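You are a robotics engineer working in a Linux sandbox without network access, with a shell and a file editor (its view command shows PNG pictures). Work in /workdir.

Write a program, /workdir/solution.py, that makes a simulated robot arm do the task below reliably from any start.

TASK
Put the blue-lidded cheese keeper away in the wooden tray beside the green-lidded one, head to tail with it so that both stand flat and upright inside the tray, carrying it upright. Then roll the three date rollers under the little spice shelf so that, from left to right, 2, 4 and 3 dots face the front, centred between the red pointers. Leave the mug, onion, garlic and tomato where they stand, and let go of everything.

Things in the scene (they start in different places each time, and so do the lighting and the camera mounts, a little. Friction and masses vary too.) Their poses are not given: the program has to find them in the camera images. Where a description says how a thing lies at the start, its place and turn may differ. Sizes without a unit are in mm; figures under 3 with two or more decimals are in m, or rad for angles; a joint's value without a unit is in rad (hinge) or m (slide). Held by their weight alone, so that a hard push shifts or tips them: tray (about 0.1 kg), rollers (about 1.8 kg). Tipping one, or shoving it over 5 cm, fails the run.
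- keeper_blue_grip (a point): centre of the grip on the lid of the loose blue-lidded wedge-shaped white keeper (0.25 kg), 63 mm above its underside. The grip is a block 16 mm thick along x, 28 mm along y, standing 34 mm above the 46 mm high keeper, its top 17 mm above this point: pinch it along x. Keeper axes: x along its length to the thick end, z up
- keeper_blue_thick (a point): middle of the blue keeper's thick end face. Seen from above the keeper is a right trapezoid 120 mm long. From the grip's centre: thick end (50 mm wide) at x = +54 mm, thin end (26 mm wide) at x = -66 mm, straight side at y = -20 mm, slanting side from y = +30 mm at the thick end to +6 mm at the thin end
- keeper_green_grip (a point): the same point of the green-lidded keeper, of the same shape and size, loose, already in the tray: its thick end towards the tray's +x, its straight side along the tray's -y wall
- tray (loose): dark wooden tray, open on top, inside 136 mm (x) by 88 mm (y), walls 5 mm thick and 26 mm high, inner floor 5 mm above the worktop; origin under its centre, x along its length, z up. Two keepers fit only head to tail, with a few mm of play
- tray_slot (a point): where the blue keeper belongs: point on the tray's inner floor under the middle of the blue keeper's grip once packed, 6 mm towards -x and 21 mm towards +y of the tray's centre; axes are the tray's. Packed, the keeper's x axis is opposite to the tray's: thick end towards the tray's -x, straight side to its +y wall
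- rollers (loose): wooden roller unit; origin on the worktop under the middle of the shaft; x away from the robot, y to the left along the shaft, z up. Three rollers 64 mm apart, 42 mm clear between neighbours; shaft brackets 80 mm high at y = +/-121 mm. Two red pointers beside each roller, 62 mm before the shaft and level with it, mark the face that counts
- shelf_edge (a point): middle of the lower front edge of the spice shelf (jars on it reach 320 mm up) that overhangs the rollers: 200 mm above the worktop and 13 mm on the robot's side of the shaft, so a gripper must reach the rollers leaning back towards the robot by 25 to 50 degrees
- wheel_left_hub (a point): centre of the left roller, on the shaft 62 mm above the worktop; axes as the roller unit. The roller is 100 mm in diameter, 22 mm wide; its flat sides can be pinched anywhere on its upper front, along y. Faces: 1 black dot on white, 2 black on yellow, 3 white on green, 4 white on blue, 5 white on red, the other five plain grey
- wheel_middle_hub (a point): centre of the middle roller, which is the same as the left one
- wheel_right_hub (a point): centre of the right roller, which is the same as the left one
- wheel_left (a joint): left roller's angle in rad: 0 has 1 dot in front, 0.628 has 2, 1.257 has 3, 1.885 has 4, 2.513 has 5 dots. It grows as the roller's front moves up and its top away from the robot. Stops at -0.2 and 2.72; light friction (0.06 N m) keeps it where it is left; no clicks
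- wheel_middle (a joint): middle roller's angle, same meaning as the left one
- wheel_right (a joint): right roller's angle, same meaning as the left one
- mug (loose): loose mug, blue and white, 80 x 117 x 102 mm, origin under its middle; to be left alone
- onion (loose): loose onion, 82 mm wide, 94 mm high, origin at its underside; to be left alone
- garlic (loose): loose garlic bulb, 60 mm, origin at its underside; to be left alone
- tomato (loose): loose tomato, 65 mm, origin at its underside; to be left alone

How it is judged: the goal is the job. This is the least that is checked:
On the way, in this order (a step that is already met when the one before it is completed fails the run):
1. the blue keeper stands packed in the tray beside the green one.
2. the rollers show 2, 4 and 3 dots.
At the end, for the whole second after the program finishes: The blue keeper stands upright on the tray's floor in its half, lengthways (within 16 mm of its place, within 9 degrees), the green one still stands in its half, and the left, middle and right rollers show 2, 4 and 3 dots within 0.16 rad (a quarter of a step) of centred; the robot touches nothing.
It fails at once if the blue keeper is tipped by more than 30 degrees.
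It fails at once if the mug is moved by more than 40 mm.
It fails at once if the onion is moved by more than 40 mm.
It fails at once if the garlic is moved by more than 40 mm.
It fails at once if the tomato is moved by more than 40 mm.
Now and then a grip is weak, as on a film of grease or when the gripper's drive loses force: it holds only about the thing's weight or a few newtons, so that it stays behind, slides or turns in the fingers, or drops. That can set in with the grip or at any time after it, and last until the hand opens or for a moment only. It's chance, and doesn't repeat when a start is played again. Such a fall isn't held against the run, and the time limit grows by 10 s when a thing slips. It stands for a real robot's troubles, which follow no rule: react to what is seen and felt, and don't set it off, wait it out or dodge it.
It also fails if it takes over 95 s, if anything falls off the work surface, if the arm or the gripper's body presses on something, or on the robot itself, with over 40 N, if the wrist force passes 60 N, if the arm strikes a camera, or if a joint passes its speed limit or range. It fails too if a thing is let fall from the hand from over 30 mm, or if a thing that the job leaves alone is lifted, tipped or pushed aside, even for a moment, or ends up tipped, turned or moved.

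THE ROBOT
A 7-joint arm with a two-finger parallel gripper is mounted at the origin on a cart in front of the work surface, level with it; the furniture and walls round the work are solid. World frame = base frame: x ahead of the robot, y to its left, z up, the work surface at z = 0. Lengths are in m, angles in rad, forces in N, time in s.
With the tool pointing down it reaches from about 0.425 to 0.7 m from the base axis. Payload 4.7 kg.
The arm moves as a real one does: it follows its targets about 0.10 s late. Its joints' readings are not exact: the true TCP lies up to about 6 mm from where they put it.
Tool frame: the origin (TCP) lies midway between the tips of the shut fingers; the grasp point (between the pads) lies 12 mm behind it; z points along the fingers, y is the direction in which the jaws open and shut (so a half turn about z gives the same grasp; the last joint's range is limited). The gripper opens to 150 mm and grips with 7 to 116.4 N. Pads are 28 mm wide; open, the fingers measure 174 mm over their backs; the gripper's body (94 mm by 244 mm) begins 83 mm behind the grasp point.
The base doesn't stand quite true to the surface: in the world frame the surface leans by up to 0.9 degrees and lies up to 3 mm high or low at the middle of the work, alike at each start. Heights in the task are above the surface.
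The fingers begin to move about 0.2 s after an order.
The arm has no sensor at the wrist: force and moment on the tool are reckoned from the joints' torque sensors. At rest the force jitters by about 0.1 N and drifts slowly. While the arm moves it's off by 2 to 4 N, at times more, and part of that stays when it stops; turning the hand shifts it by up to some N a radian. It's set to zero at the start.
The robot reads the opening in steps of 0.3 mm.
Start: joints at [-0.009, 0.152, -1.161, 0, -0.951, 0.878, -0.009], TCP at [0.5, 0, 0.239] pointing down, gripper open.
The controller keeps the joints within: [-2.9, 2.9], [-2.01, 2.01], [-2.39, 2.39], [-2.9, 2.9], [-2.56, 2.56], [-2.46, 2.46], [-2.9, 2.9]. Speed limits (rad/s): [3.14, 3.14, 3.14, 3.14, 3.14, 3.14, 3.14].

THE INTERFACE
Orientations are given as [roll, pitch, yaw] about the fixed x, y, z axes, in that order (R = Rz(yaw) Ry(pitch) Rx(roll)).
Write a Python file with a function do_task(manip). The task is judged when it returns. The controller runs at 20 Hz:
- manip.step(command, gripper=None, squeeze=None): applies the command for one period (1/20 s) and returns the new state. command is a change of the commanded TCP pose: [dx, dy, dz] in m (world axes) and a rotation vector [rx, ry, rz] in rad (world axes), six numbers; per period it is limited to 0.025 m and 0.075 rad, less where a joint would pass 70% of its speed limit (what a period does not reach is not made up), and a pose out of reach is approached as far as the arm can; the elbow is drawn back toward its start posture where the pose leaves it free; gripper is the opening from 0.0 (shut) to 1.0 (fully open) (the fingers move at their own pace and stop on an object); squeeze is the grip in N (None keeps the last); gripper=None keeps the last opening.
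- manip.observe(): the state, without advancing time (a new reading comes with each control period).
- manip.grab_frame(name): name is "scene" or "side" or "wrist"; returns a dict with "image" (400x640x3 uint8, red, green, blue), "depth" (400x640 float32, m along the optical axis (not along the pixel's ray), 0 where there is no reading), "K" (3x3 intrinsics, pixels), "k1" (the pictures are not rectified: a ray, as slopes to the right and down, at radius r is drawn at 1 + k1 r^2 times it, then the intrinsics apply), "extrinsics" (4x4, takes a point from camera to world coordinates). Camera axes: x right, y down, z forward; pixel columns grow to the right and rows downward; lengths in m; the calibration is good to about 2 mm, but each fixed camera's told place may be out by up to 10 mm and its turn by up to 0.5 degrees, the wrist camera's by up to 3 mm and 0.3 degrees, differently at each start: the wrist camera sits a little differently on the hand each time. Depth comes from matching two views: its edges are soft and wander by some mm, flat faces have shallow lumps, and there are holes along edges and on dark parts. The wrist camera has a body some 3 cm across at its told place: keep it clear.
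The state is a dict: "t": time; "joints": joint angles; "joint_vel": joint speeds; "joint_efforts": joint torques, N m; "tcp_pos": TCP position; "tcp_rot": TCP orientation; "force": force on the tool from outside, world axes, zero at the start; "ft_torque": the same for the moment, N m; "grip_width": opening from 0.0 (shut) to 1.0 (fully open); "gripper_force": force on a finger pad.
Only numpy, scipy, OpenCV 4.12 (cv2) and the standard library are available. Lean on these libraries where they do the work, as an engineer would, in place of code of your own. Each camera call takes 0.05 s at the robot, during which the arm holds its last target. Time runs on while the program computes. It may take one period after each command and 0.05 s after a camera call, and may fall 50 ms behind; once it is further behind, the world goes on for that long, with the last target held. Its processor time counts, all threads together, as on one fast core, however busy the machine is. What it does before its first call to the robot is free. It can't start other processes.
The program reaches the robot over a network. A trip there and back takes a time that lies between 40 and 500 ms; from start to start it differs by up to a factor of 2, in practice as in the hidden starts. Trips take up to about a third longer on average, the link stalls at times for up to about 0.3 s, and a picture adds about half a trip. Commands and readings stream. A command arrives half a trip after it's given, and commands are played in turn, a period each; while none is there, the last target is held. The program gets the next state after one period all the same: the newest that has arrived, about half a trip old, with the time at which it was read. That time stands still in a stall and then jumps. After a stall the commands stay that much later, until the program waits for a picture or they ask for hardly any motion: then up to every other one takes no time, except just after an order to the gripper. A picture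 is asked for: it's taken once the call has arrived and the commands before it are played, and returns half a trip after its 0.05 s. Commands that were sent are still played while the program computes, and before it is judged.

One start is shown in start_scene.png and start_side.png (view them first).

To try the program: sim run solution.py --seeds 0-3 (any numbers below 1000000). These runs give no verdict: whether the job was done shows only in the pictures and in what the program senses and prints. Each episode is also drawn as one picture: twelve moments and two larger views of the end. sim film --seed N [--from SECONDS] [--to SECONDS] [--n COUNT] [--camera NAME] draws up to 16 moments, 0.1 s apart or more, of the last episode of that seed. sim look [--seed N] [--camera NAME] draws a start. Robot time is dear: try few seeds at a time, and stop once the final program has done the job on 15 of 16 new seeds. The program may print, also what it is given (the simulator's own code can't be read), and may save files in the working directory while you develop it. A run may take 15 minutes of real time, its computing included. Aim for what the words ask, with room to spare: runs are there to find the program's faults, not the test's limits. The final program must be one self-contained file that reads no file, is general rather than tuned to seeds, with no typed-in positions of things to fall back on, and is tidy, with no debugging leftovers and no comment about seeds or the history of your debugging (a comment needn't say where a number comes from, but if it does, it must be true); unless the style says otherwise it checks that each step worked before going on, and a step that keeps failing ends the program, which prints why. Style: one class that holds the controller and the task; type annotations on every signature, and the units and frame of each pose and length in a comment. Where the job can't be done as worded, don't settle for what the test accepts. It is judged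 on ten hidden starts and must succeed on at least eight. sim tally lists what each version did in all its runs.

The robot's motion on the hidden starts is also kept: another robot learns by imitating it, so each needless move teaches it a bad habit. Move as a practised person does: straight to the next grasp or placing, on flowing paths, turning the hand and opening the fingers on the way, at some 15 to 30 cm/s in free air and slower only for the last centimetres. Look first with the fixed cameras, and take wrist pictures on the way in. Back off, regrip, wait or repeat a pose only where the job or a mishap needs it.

View /workdir/start_scene.png

View /workdir/start_side.png

```bash
cd /workdir; ls -la; sim --help; sim run --help; sim film --help; sim look --help; nproc; python3 -c "import sys,scipy,numpy;print(sys.version,scipy.__version__,numpy.__version__)"; python3 -c "import matplotlib"
```

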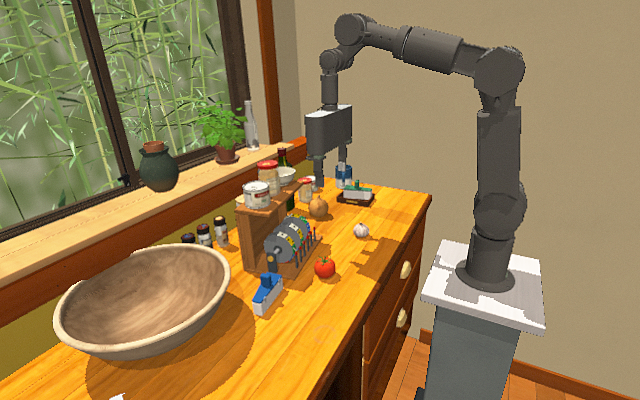

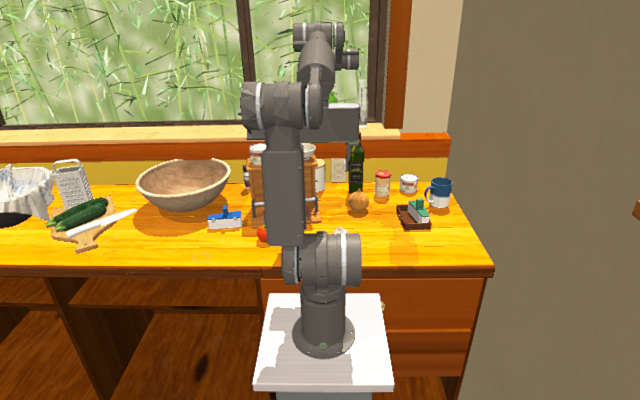

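```text
total 800
drwxr-xr-x  3 agent agent   4096 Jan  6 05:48 .
drwxr-xr-x 23 root  root    4096 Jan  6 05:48 ..
drwxr-xr-x  2 agent agent   4096 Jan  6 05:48 pics
-rw-r--r--  1 agent agent 454591 Jan  1  1970 start_scene.png
-rw-r--r--  1 agent agent 348722 Jan  1  1970 start_side.png
usage: sim [-h] {run,look,film,tally} ...

positional arguments:
  {run,look,film,tally}

options:
  -h, --help            show this help message and exit
usage: sim run [-h] [--seeds SEEDS] [--film] program

positional arguments:
  program

options:
  -h, --help     show this help message and exit
  --seeds SEEDS
  --film
usage: sim film [-h] [--seed SEED] [--from START] [--to STOP] [--n N]
                [--camera CAMERA]

options:
  -h, --help       show this help message and exit
  --seed SEED
  --from START
  --to STOP
  --n N
  --camera CAMERA
usage: sim look [-h] [--seed SEED] [--camera CAMERA]

options:
  -h, --help       show this help message and exit
  --seed SEED
  --camera CAMERA
4
3.13.15 (main, Aug  5 2026, 12:25:43) [GCC 15.3.0] 1.16.1 2.3.5
Traceback (most recent call last):
  File "<string>", line 1, in <module>
    import matplotlib
ModuleNotFoundError: No module named 'matplotlib'
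```

```bash
cd /workdir; mkdir -p data; cat > grab.py <<'E'
import numpy as np, pickle, time, os
def do_task(manip):
    s=manip.observe()
    print(s)
    out={'s':s}
    for n in ['scene','side','wrist']:
        out[n]=manip.grab_frame(n); print(n,manip.observe()['t'],out[n]['K'],out[n]['k1'],out[n]['extrinsics'])
    i=0
    while os.path.exists(f'data/s{i}.pkl'): i+=1
    pickle.dump(out,open(f'data/s{i}.pkl','wb')); print(i)
E
time sim run grab.py --seeds 0; ls pics data; sim look --seed 1 --camera wrist
```

```text
seed 0: ran (1.77 s)
  peaks (forces smoothed over 0.04 s; joint_speed as a share of its limit): {'wrist_N': 0.25, 'joint_speed': 0.0}
  printed:
    {'t': 0.0, 'joints': array([-0.00373969,  0.15839649, -1.16091603,  0.0044207 , -0.95614193,
            0.88110887, -0.0092547 ]), 'joint_vel': array([-3.43628796e-03, -7.31776664e-04, -8.66416988e-05, -7.69234340e-04,
            1.34453523e-03,  4.29609669e-03,  2.81763666e-04]), 'joint_efforts': array([ -0.36037144, -29.02857687,  34.68003627,  -0.9466116 ,
             2.84180008,   0.13638343,   0.05423108]), 'tcp_pos': array([0.49659543, 0.00471176, 0.23459556]), 'tcp_rot': array([ 3.13717218, -0.01492791, -3.13491254]), 'force': array([0., 0., 0.]), 'ft_torque': array([-0.00161771, -0.0010464 , -0.0024333 ]), 'gripper_force': 0.0, 'grip_width': 1.0006268338223525}
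    scene 0.1083 [[335.4658092    0.         324.80235789]
     [  0.         335.4658092  197.15650589]
     [  0.           0.           1.        ]] -0.01229193182986828 [[-0.88698689 -0.16983598  0.42942986  0.00883369]
     [-0.46085397  0.38486922 -0.79968075  0.89687127]
     [-0.02945977 -0.90721079 -0.41964354  0.60836677]
     [ 0.          0.          0.          1.        ]]
    side 0.25 [[391.15544377   0.         317.92301432]
     [  0.         391.15544377 193.62448269]
     [  0.           0.           1.        ]] -0.05171726836351147 [[ 0.01184799 -0.45492043  0.89045327 -0.74401288]
     [-0.99946336  0.02180948  0.0244406  -0.04260409]
     [-0.03053885 -0.89026499 -0.4544179   0.77016316]
     [ 0.          0.          0.          1.        ]]
    wrist 0.4417 [[304.48110274   0.         320.96198091]
     [  0.         304.48110274 192.30630958]
     [  0.           0.           1.        ]] -0.046122469273056146 [[ 0.00477884 -0.96312376 -0.26901633  0.58172503]
     [-0.99998349 -0.00546115  0.001788   -0.0122903 ]
     [-0.00319121  0.26900334 -0.96313396  0.43527494]
     [ 0.          0.          0.          1.        ]]
    0
1 run
data:
s0.pkl

pics:
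picture: /workdir/pics/look_1.png

real	0m7.211s
user	0m0.032s
sys	0m0.004s
```

```bash
cd /workdir; sim run grab.py --seeds 1-7 | grep -v '^     '; ls pics data; cat > mont.py <<'E'
import pickle,cv2,numpy as np
for n in ['scene','side','wrist']:
    ims=[pickle.load(open(f'data/s{i}.pkl','rb'))[n]['image'][...,::-1] for i in range(8)]
    cv2.imwrite(f'pics/m_{n}.png',np.vstack([np.hstack(ims[i:i+2]) for i in range(0,8,2)]))
E
python3 mont.py
```

View /workdir/pics/m_scene.png

View /workdir/pics/m_side.png

View /workdir/pics/m_wrist.png

```text
seed 1: ran (1.67 s)
  peaks (forces smoothed over 0.04 s; joint_speed as a share of its limit): {'wrist_N': 0.25, 'joint_speed': 0.0}
  printed:
    {'t': 0.0, 'joints': array([-0.00373086,  0.15840458, -1.16092834,  0.00441192, -0.95613944,
    scene 0.1 [[335.4658092    0.         324.80235789]
    side 0.225 [[391.15544377   0.         317.92301432]
    wrist 0.35 [[304.48110274   0.         320.96198091]
    1
seed 2: ran (1.9 s)
  peaks (forces smoothed over 0.04 s; joint_speed as a share of its limit): {'wrist_N': 0.25, 'joint_speed': 0.0}
  printed:
    {'t': 0.0, 'joints': array([-0.00371898,  0.15840488, -1.16092266,  0.00441988, -0.95614904,
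    scene 0.2333 [[335.4658092    0.         324.80235789]
    side 0.3917 [[391.15544377   0.         317.92301432]
    wrist 0.55 [[304.48110274   0.         320.96198091]
    3
seed 3: ran (1.77 s)
  peaks (forces smoothed over 0.04 s; joint_speed as a share of its limit): {'wrist_N': 0.25, 'joint_speed': 0.0}
  printed:
    {'t': 0.0, 'joints': array([-0.00372754,  0.1584033 , -1.16093148,  0.00441888, -0.95612756,
    scene 0.1167 [[335.4658092    0.         324.80235789]
    side 0.2667 [[391.15544377   0.         317.92301432]
    wrist 0.4333 [[304.48110274   0.         320.96198091]
    2
seed 4: ran (1.83 s)
  peaks (forces smoothed over 0.04 s; joint_speed as a share of its limit): {'wrist_N': 0.25, 'joint_speed': 0.0}
  printed:
    {'t': 0.0, 'joints': array([-0.00372878,  0.15840495, -1.16092516,  0.00442595, -0.9561376 ,
    scene 0.15 [[335.4658092    0.         324.80235789]
    side 0.325 [[391.15544377   0.         317.92301432]
    wrist 0.4917 [[304.48110274   0.         320.96198091]
    4
seed 5: ran (1.92 s)
  peaks (forces smoothed over 0.04 s; joint_speed as a share of its limit): {'wrist_N': 0.25, 'joint_speed': 0.0}
  printed:
    {'t': 0.0, 'joints': array([-0.00372688,  0.15839559, -1.16092745,  0.00440542, -0.95613592,
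    scene 0.1 [[335.4658092    0.         324.80235789]
    side 0.4583 [[391.15544377   0.         317.92301432]
    wrist 0.5833 [[304.48110274   0.         320.96198091]
    5
seed 6: ran (1.82 s)
  peaks (forces smoothed over 0.04 s; joint_speed as a share of its limit): {'wrist_N': 0.25, 'joint_speed': 0.0}
  printed:
    {'t': 0.0, 'joints': array([-0.00374048,  0.15839415, -1.16092777,  0.00441509, -0.95615197,
    scene 0.1333 [[335.4658092    0.         324.80235789]
    side 0.3 [[391.15544377   0.         317.92301432]
    wrist 0.475 [[304.48110274   0.         320.96198091]
    6
seed 7: ran (1.72 s)
  peaks (forces smoothed over 0.04 s; joint_speed as a share of its limit): {'wrist_N': 0.25, 'joint_speed': 0.0}
  printed:
    {'t': 0.0, 'joints': array([-0.00373725,  0.15840525, -1.16092965,  0.00440203, -0.95613753,
    scene 0.1083 [[335.4658092    0.         324.80235789]
    side 0.2583 [[391.15544377   0.         317.92301432]
    wrist 0.4 [[304.48110274   0.         320.96198091]
    7
7 run
data:
s0.pkl
s1.pkl
s2.pkl
s3.pkl
s4.pkl
s5.pkl
s6.pkl
s7.pkl

pics:
look_1.png
```

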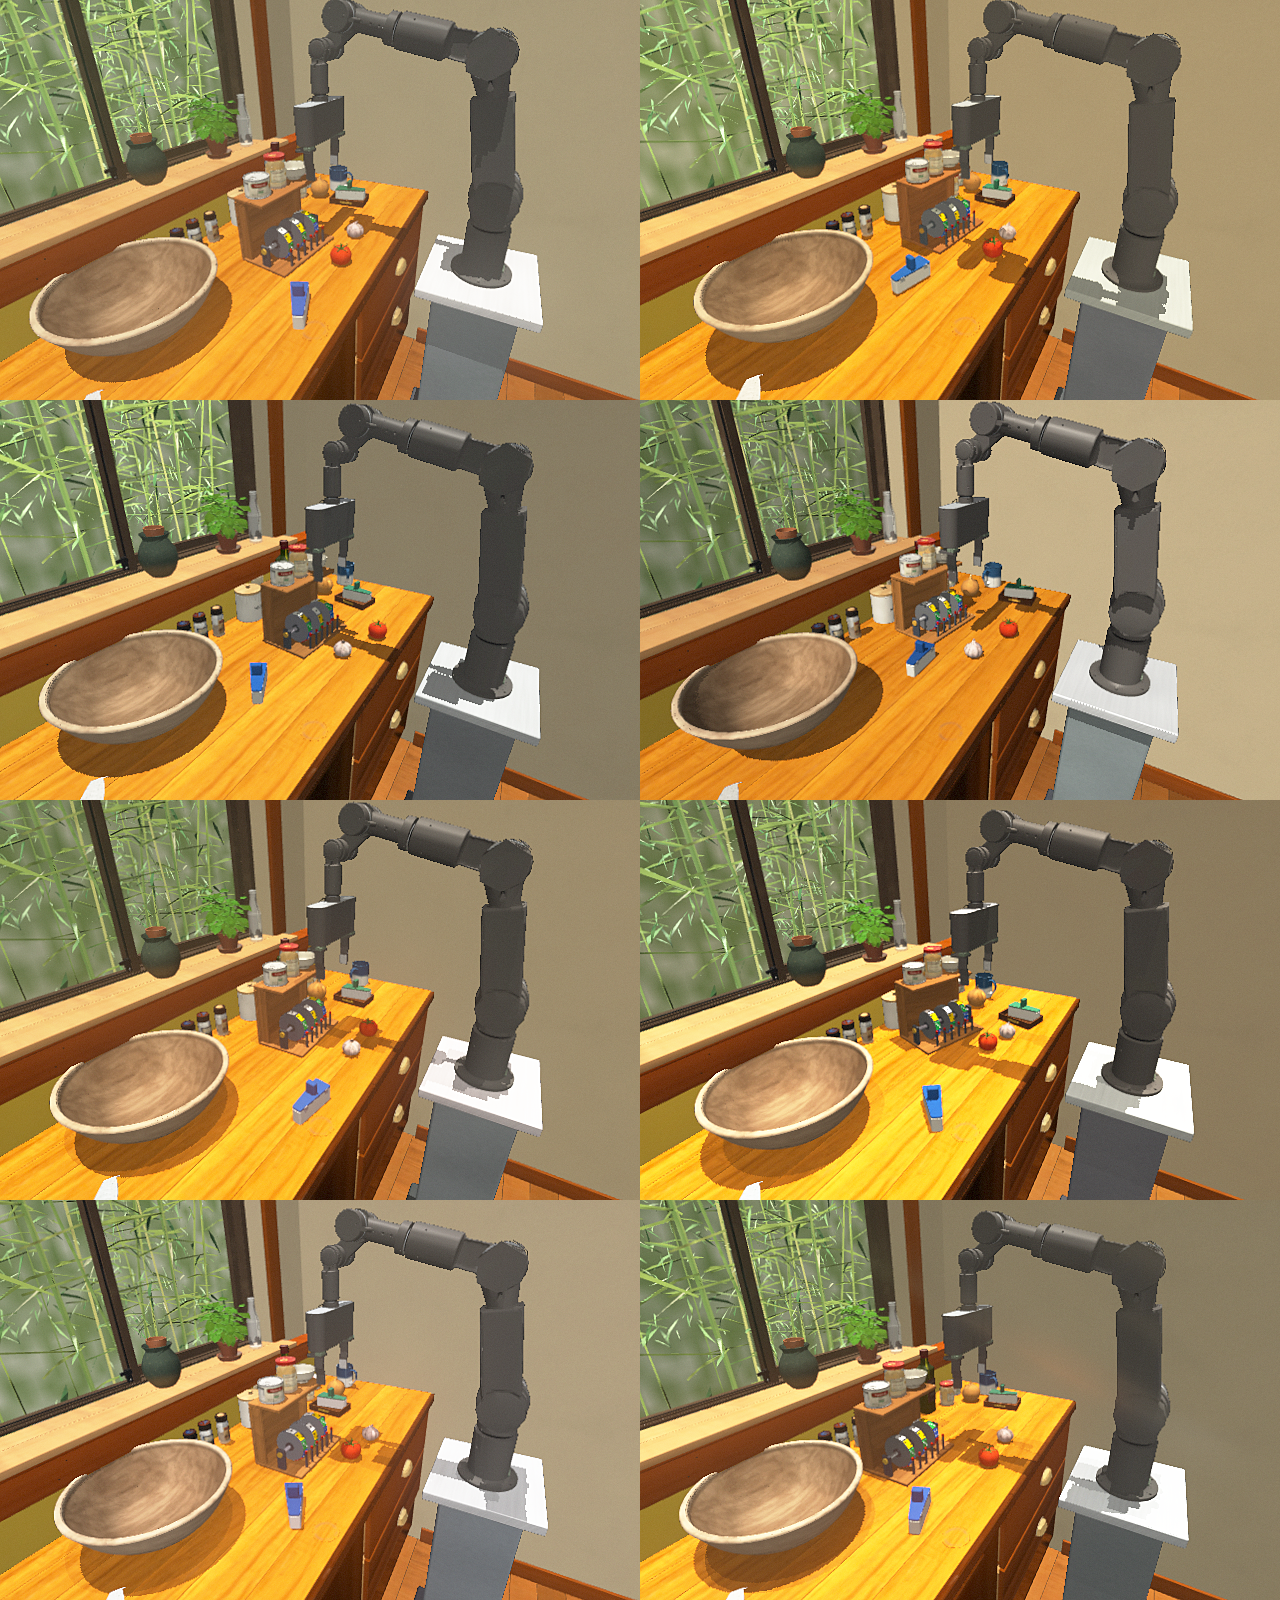

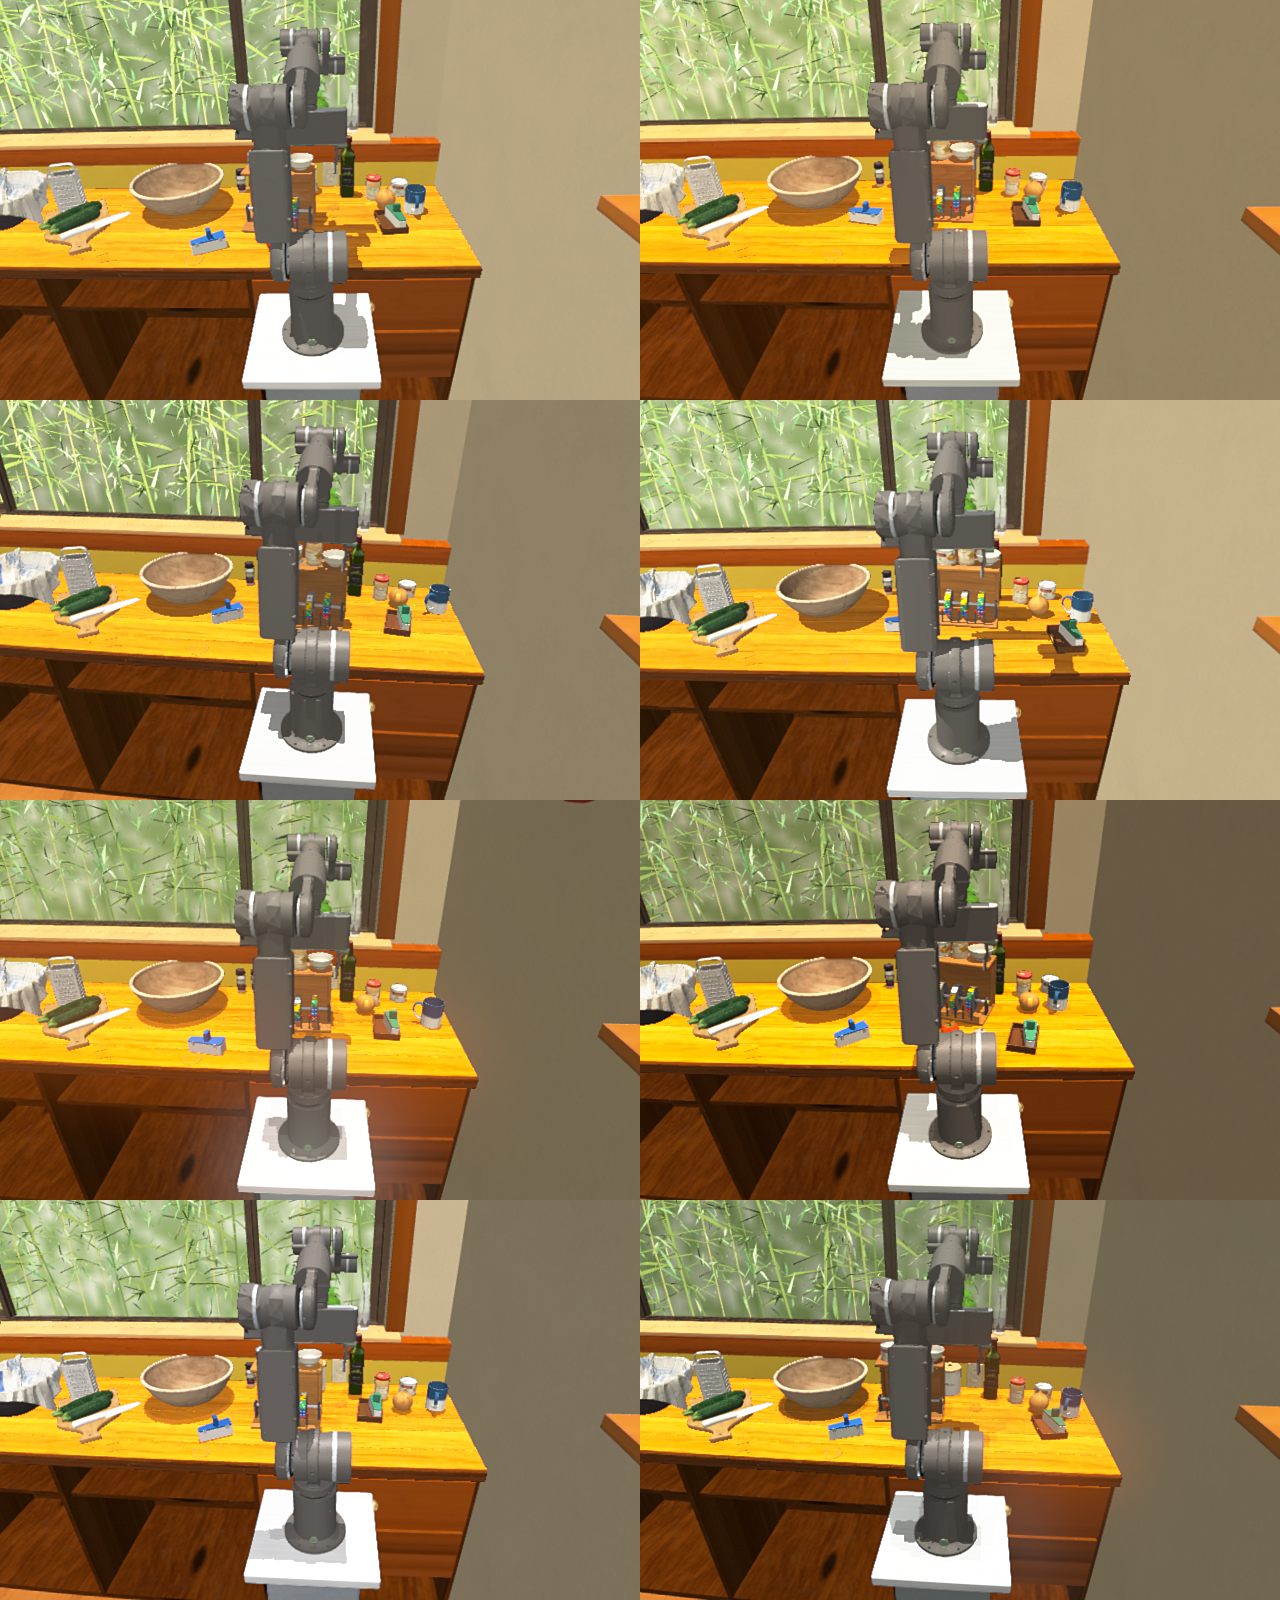

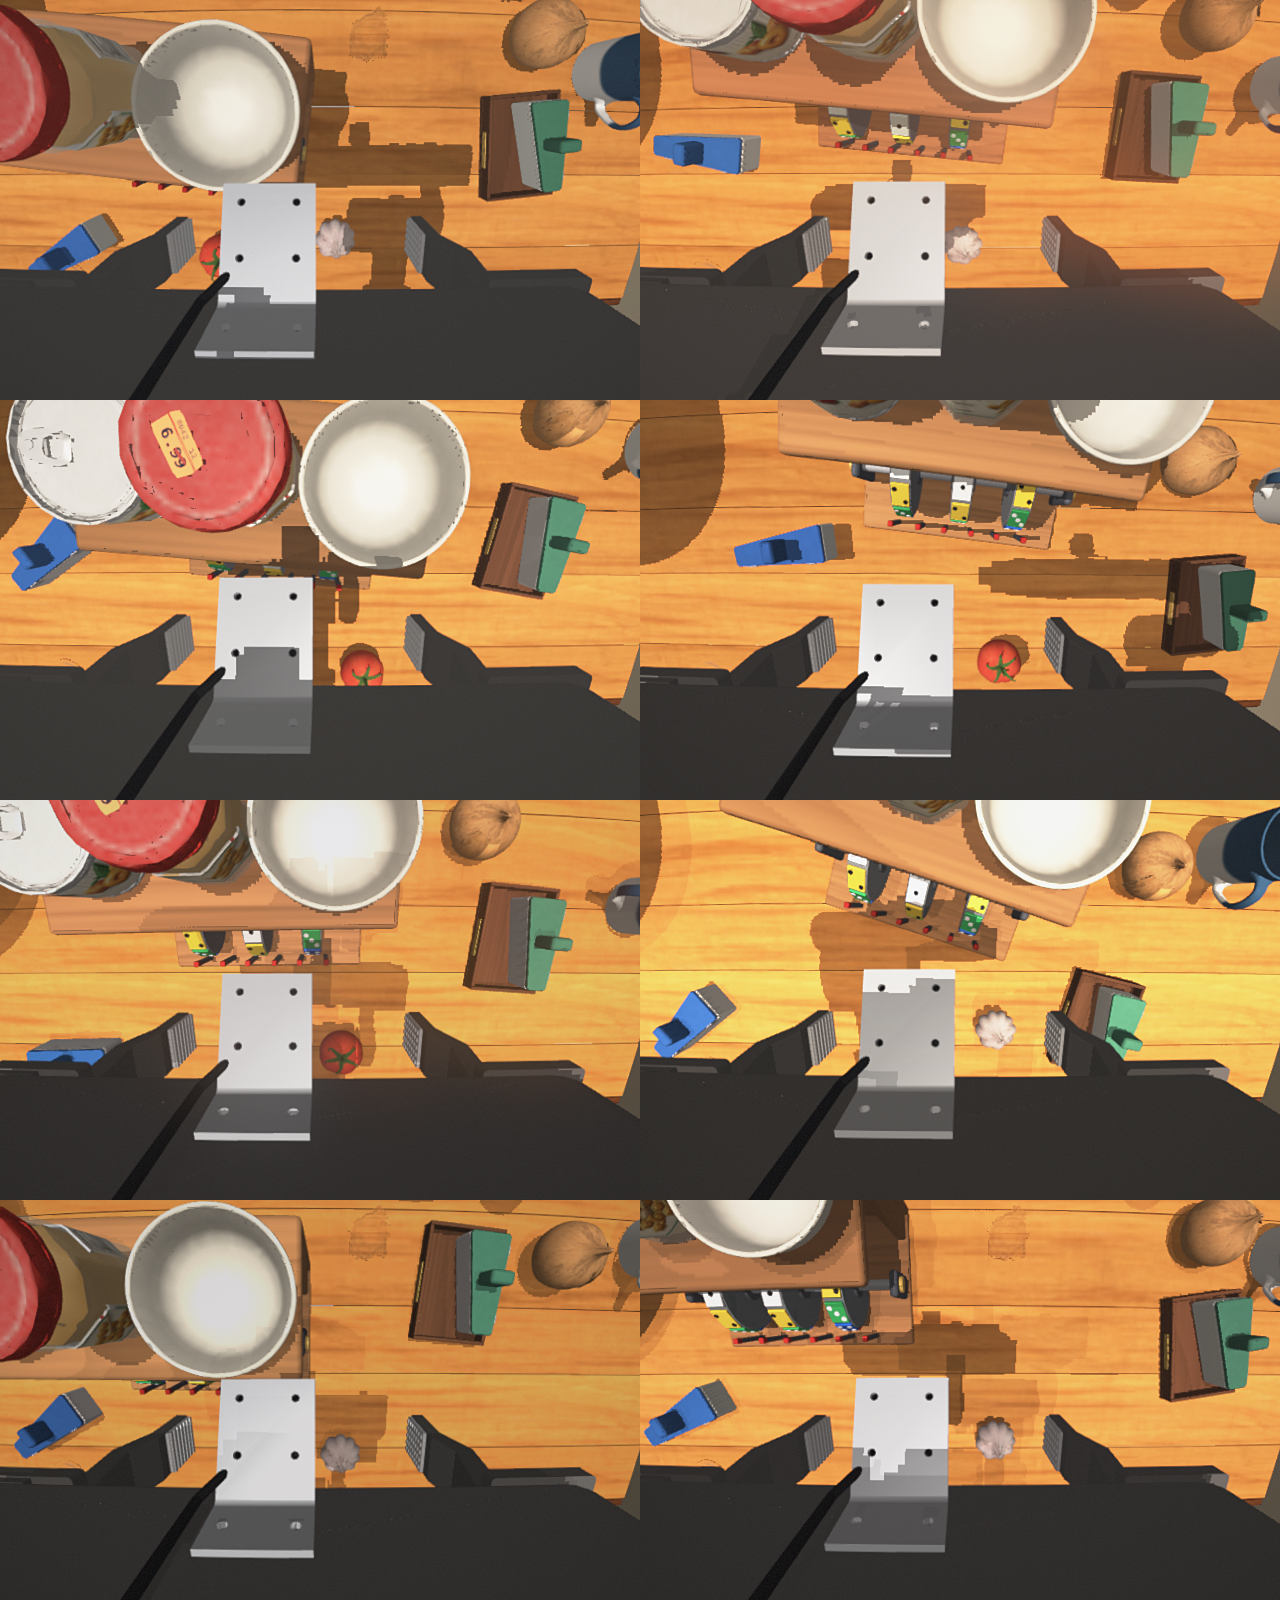

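```bash
cd /workdir; cat > lib.py <<'E'
import pickle,cv2,numpy as np
from scipy.spatial.transform import Rotation as Ro
np.set_printoptions(precision=4,suppress=True,linewidth=160)
def rays(f):
    K=f['K'];v,u=np.mgrid[:400,:640]
    x=(u-K[0,2])/K[0,0];y=(v-K[1,2])/K[1,1]
    a,b=x,y
    for _ in range(6):
        s=1+f['k1']*(a*a+b*b);a,b=x/s,y/s
    return np.dstack([a,b,np.ones_like(a)])
def cloud(f):
    T=f['extrinsics'];return (rays(f)*f['depth'][...,None])@T[:3,:3].T+T[:3,3]
def top(f,x0=.25,x1=.85,y0=-.55,y1=.55,res=.0015,zmax=.34):
    P=cloud(f);m=(f['depth']>0)&(P[...,2]<zmax);P=P[m];C=f['image'][m][:,::-1]
    o=np.argsort(P[:,2]);P=P[o];C=C[o]
    H=int((x1-x0)/res);W=int((y1-y0)/res);im=np.zeros((H,W,3),np.uint8)
    r=((x1-P[:,0])/res).astype(int);c=((y1-P[:,1])/res).astype(int);k=(r>=0)&(r<H-1)&(c>=0)&(c<W-1)
    for a in(0,1):
      for b in (0,1): im[r[k]+a,c[k]+b]=C[k]
    for x in np.arange(.3,.85,.1): cv2.line(im,(0,int((x1-x)/res)),(8,int((x1-x)/res)),(255,255,255))
    for y in np.arange(-.5,.55,.1): cv2.line(im,(int((y1-y)/res),0),(int((y1-y)/res),8),(255,255,255))
    return im
E
cat > a.py <<'E'
from lib import *
rows=[]
for i in [0,3,5,7]:
    d=pickle.load(open(f'data/s{i}.pkl','rb'))
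    rows.append(np.hstack([top(d[n]) for n in ['scene','wrist']]))
    s=d['s'];T=np.eye(4);T[:3,:3]=Ro.from_euler('xyz',s['tcp_rot']).as_matrix();T[:3,3]=s['tcp_pos']
    print(np.linalg.inv(T)@d['wrist']['extrinsics'])
cv2.imwrite('pics/a.png',np.vstack(rows))
d=pickle.load(open(f'data/s3.pkl','rb'))
ims=[]
for n in ['scene','wrist']:
    D=d[n]['depth']; im=cv2.applyColorMap(np.uint8(np.clip(D/(1.5 if n=='scene' else .55),0,1)*255),cv2.COLORMAP_TURBO);im[D==0]=0;ims.append(im)
cv2.imwrite('pics/b.png',np.hstack(ims))
E
python3 a.py
```

View /workdir/pics/a.png

View /workdir/pics/b.png

```text
[[ 0.0019  0.967   0.2546 -0.082 ]
 [-1.      0.0021 -0.0007 -0.0167]
 [-0.0012 -0.2546  0.967  -0.202 ]
 [ 0.      0.      0.      1.    ]]
[[ 0.0019  0.9671  0.2545 -0.082 ]
 [-1.      0.0021 -0.0007 -0.0167]
 [-0.0012 -0.2545  0.9671 -0.202 ]
 [ 0.      0.      0.      1.    ]]
[[ 0.0018  0.9671  0.2546 -0.082 ]
 [-1.      0.0021 -0.0007 -0.0167]
 [-0.0012 -0.2546  0.9671 -0.202 ]
 [ 0.      0.      0.      1.    ]]
[[ 0.0018  0.967   0.2546 -0.082 ]
 [-1.      0.002  -0.0007 -0.0166]
 [-0.0012 -0.2546  0.9671 -0.202 ]
 [ 0.      0.      0.      1.    ]]
```

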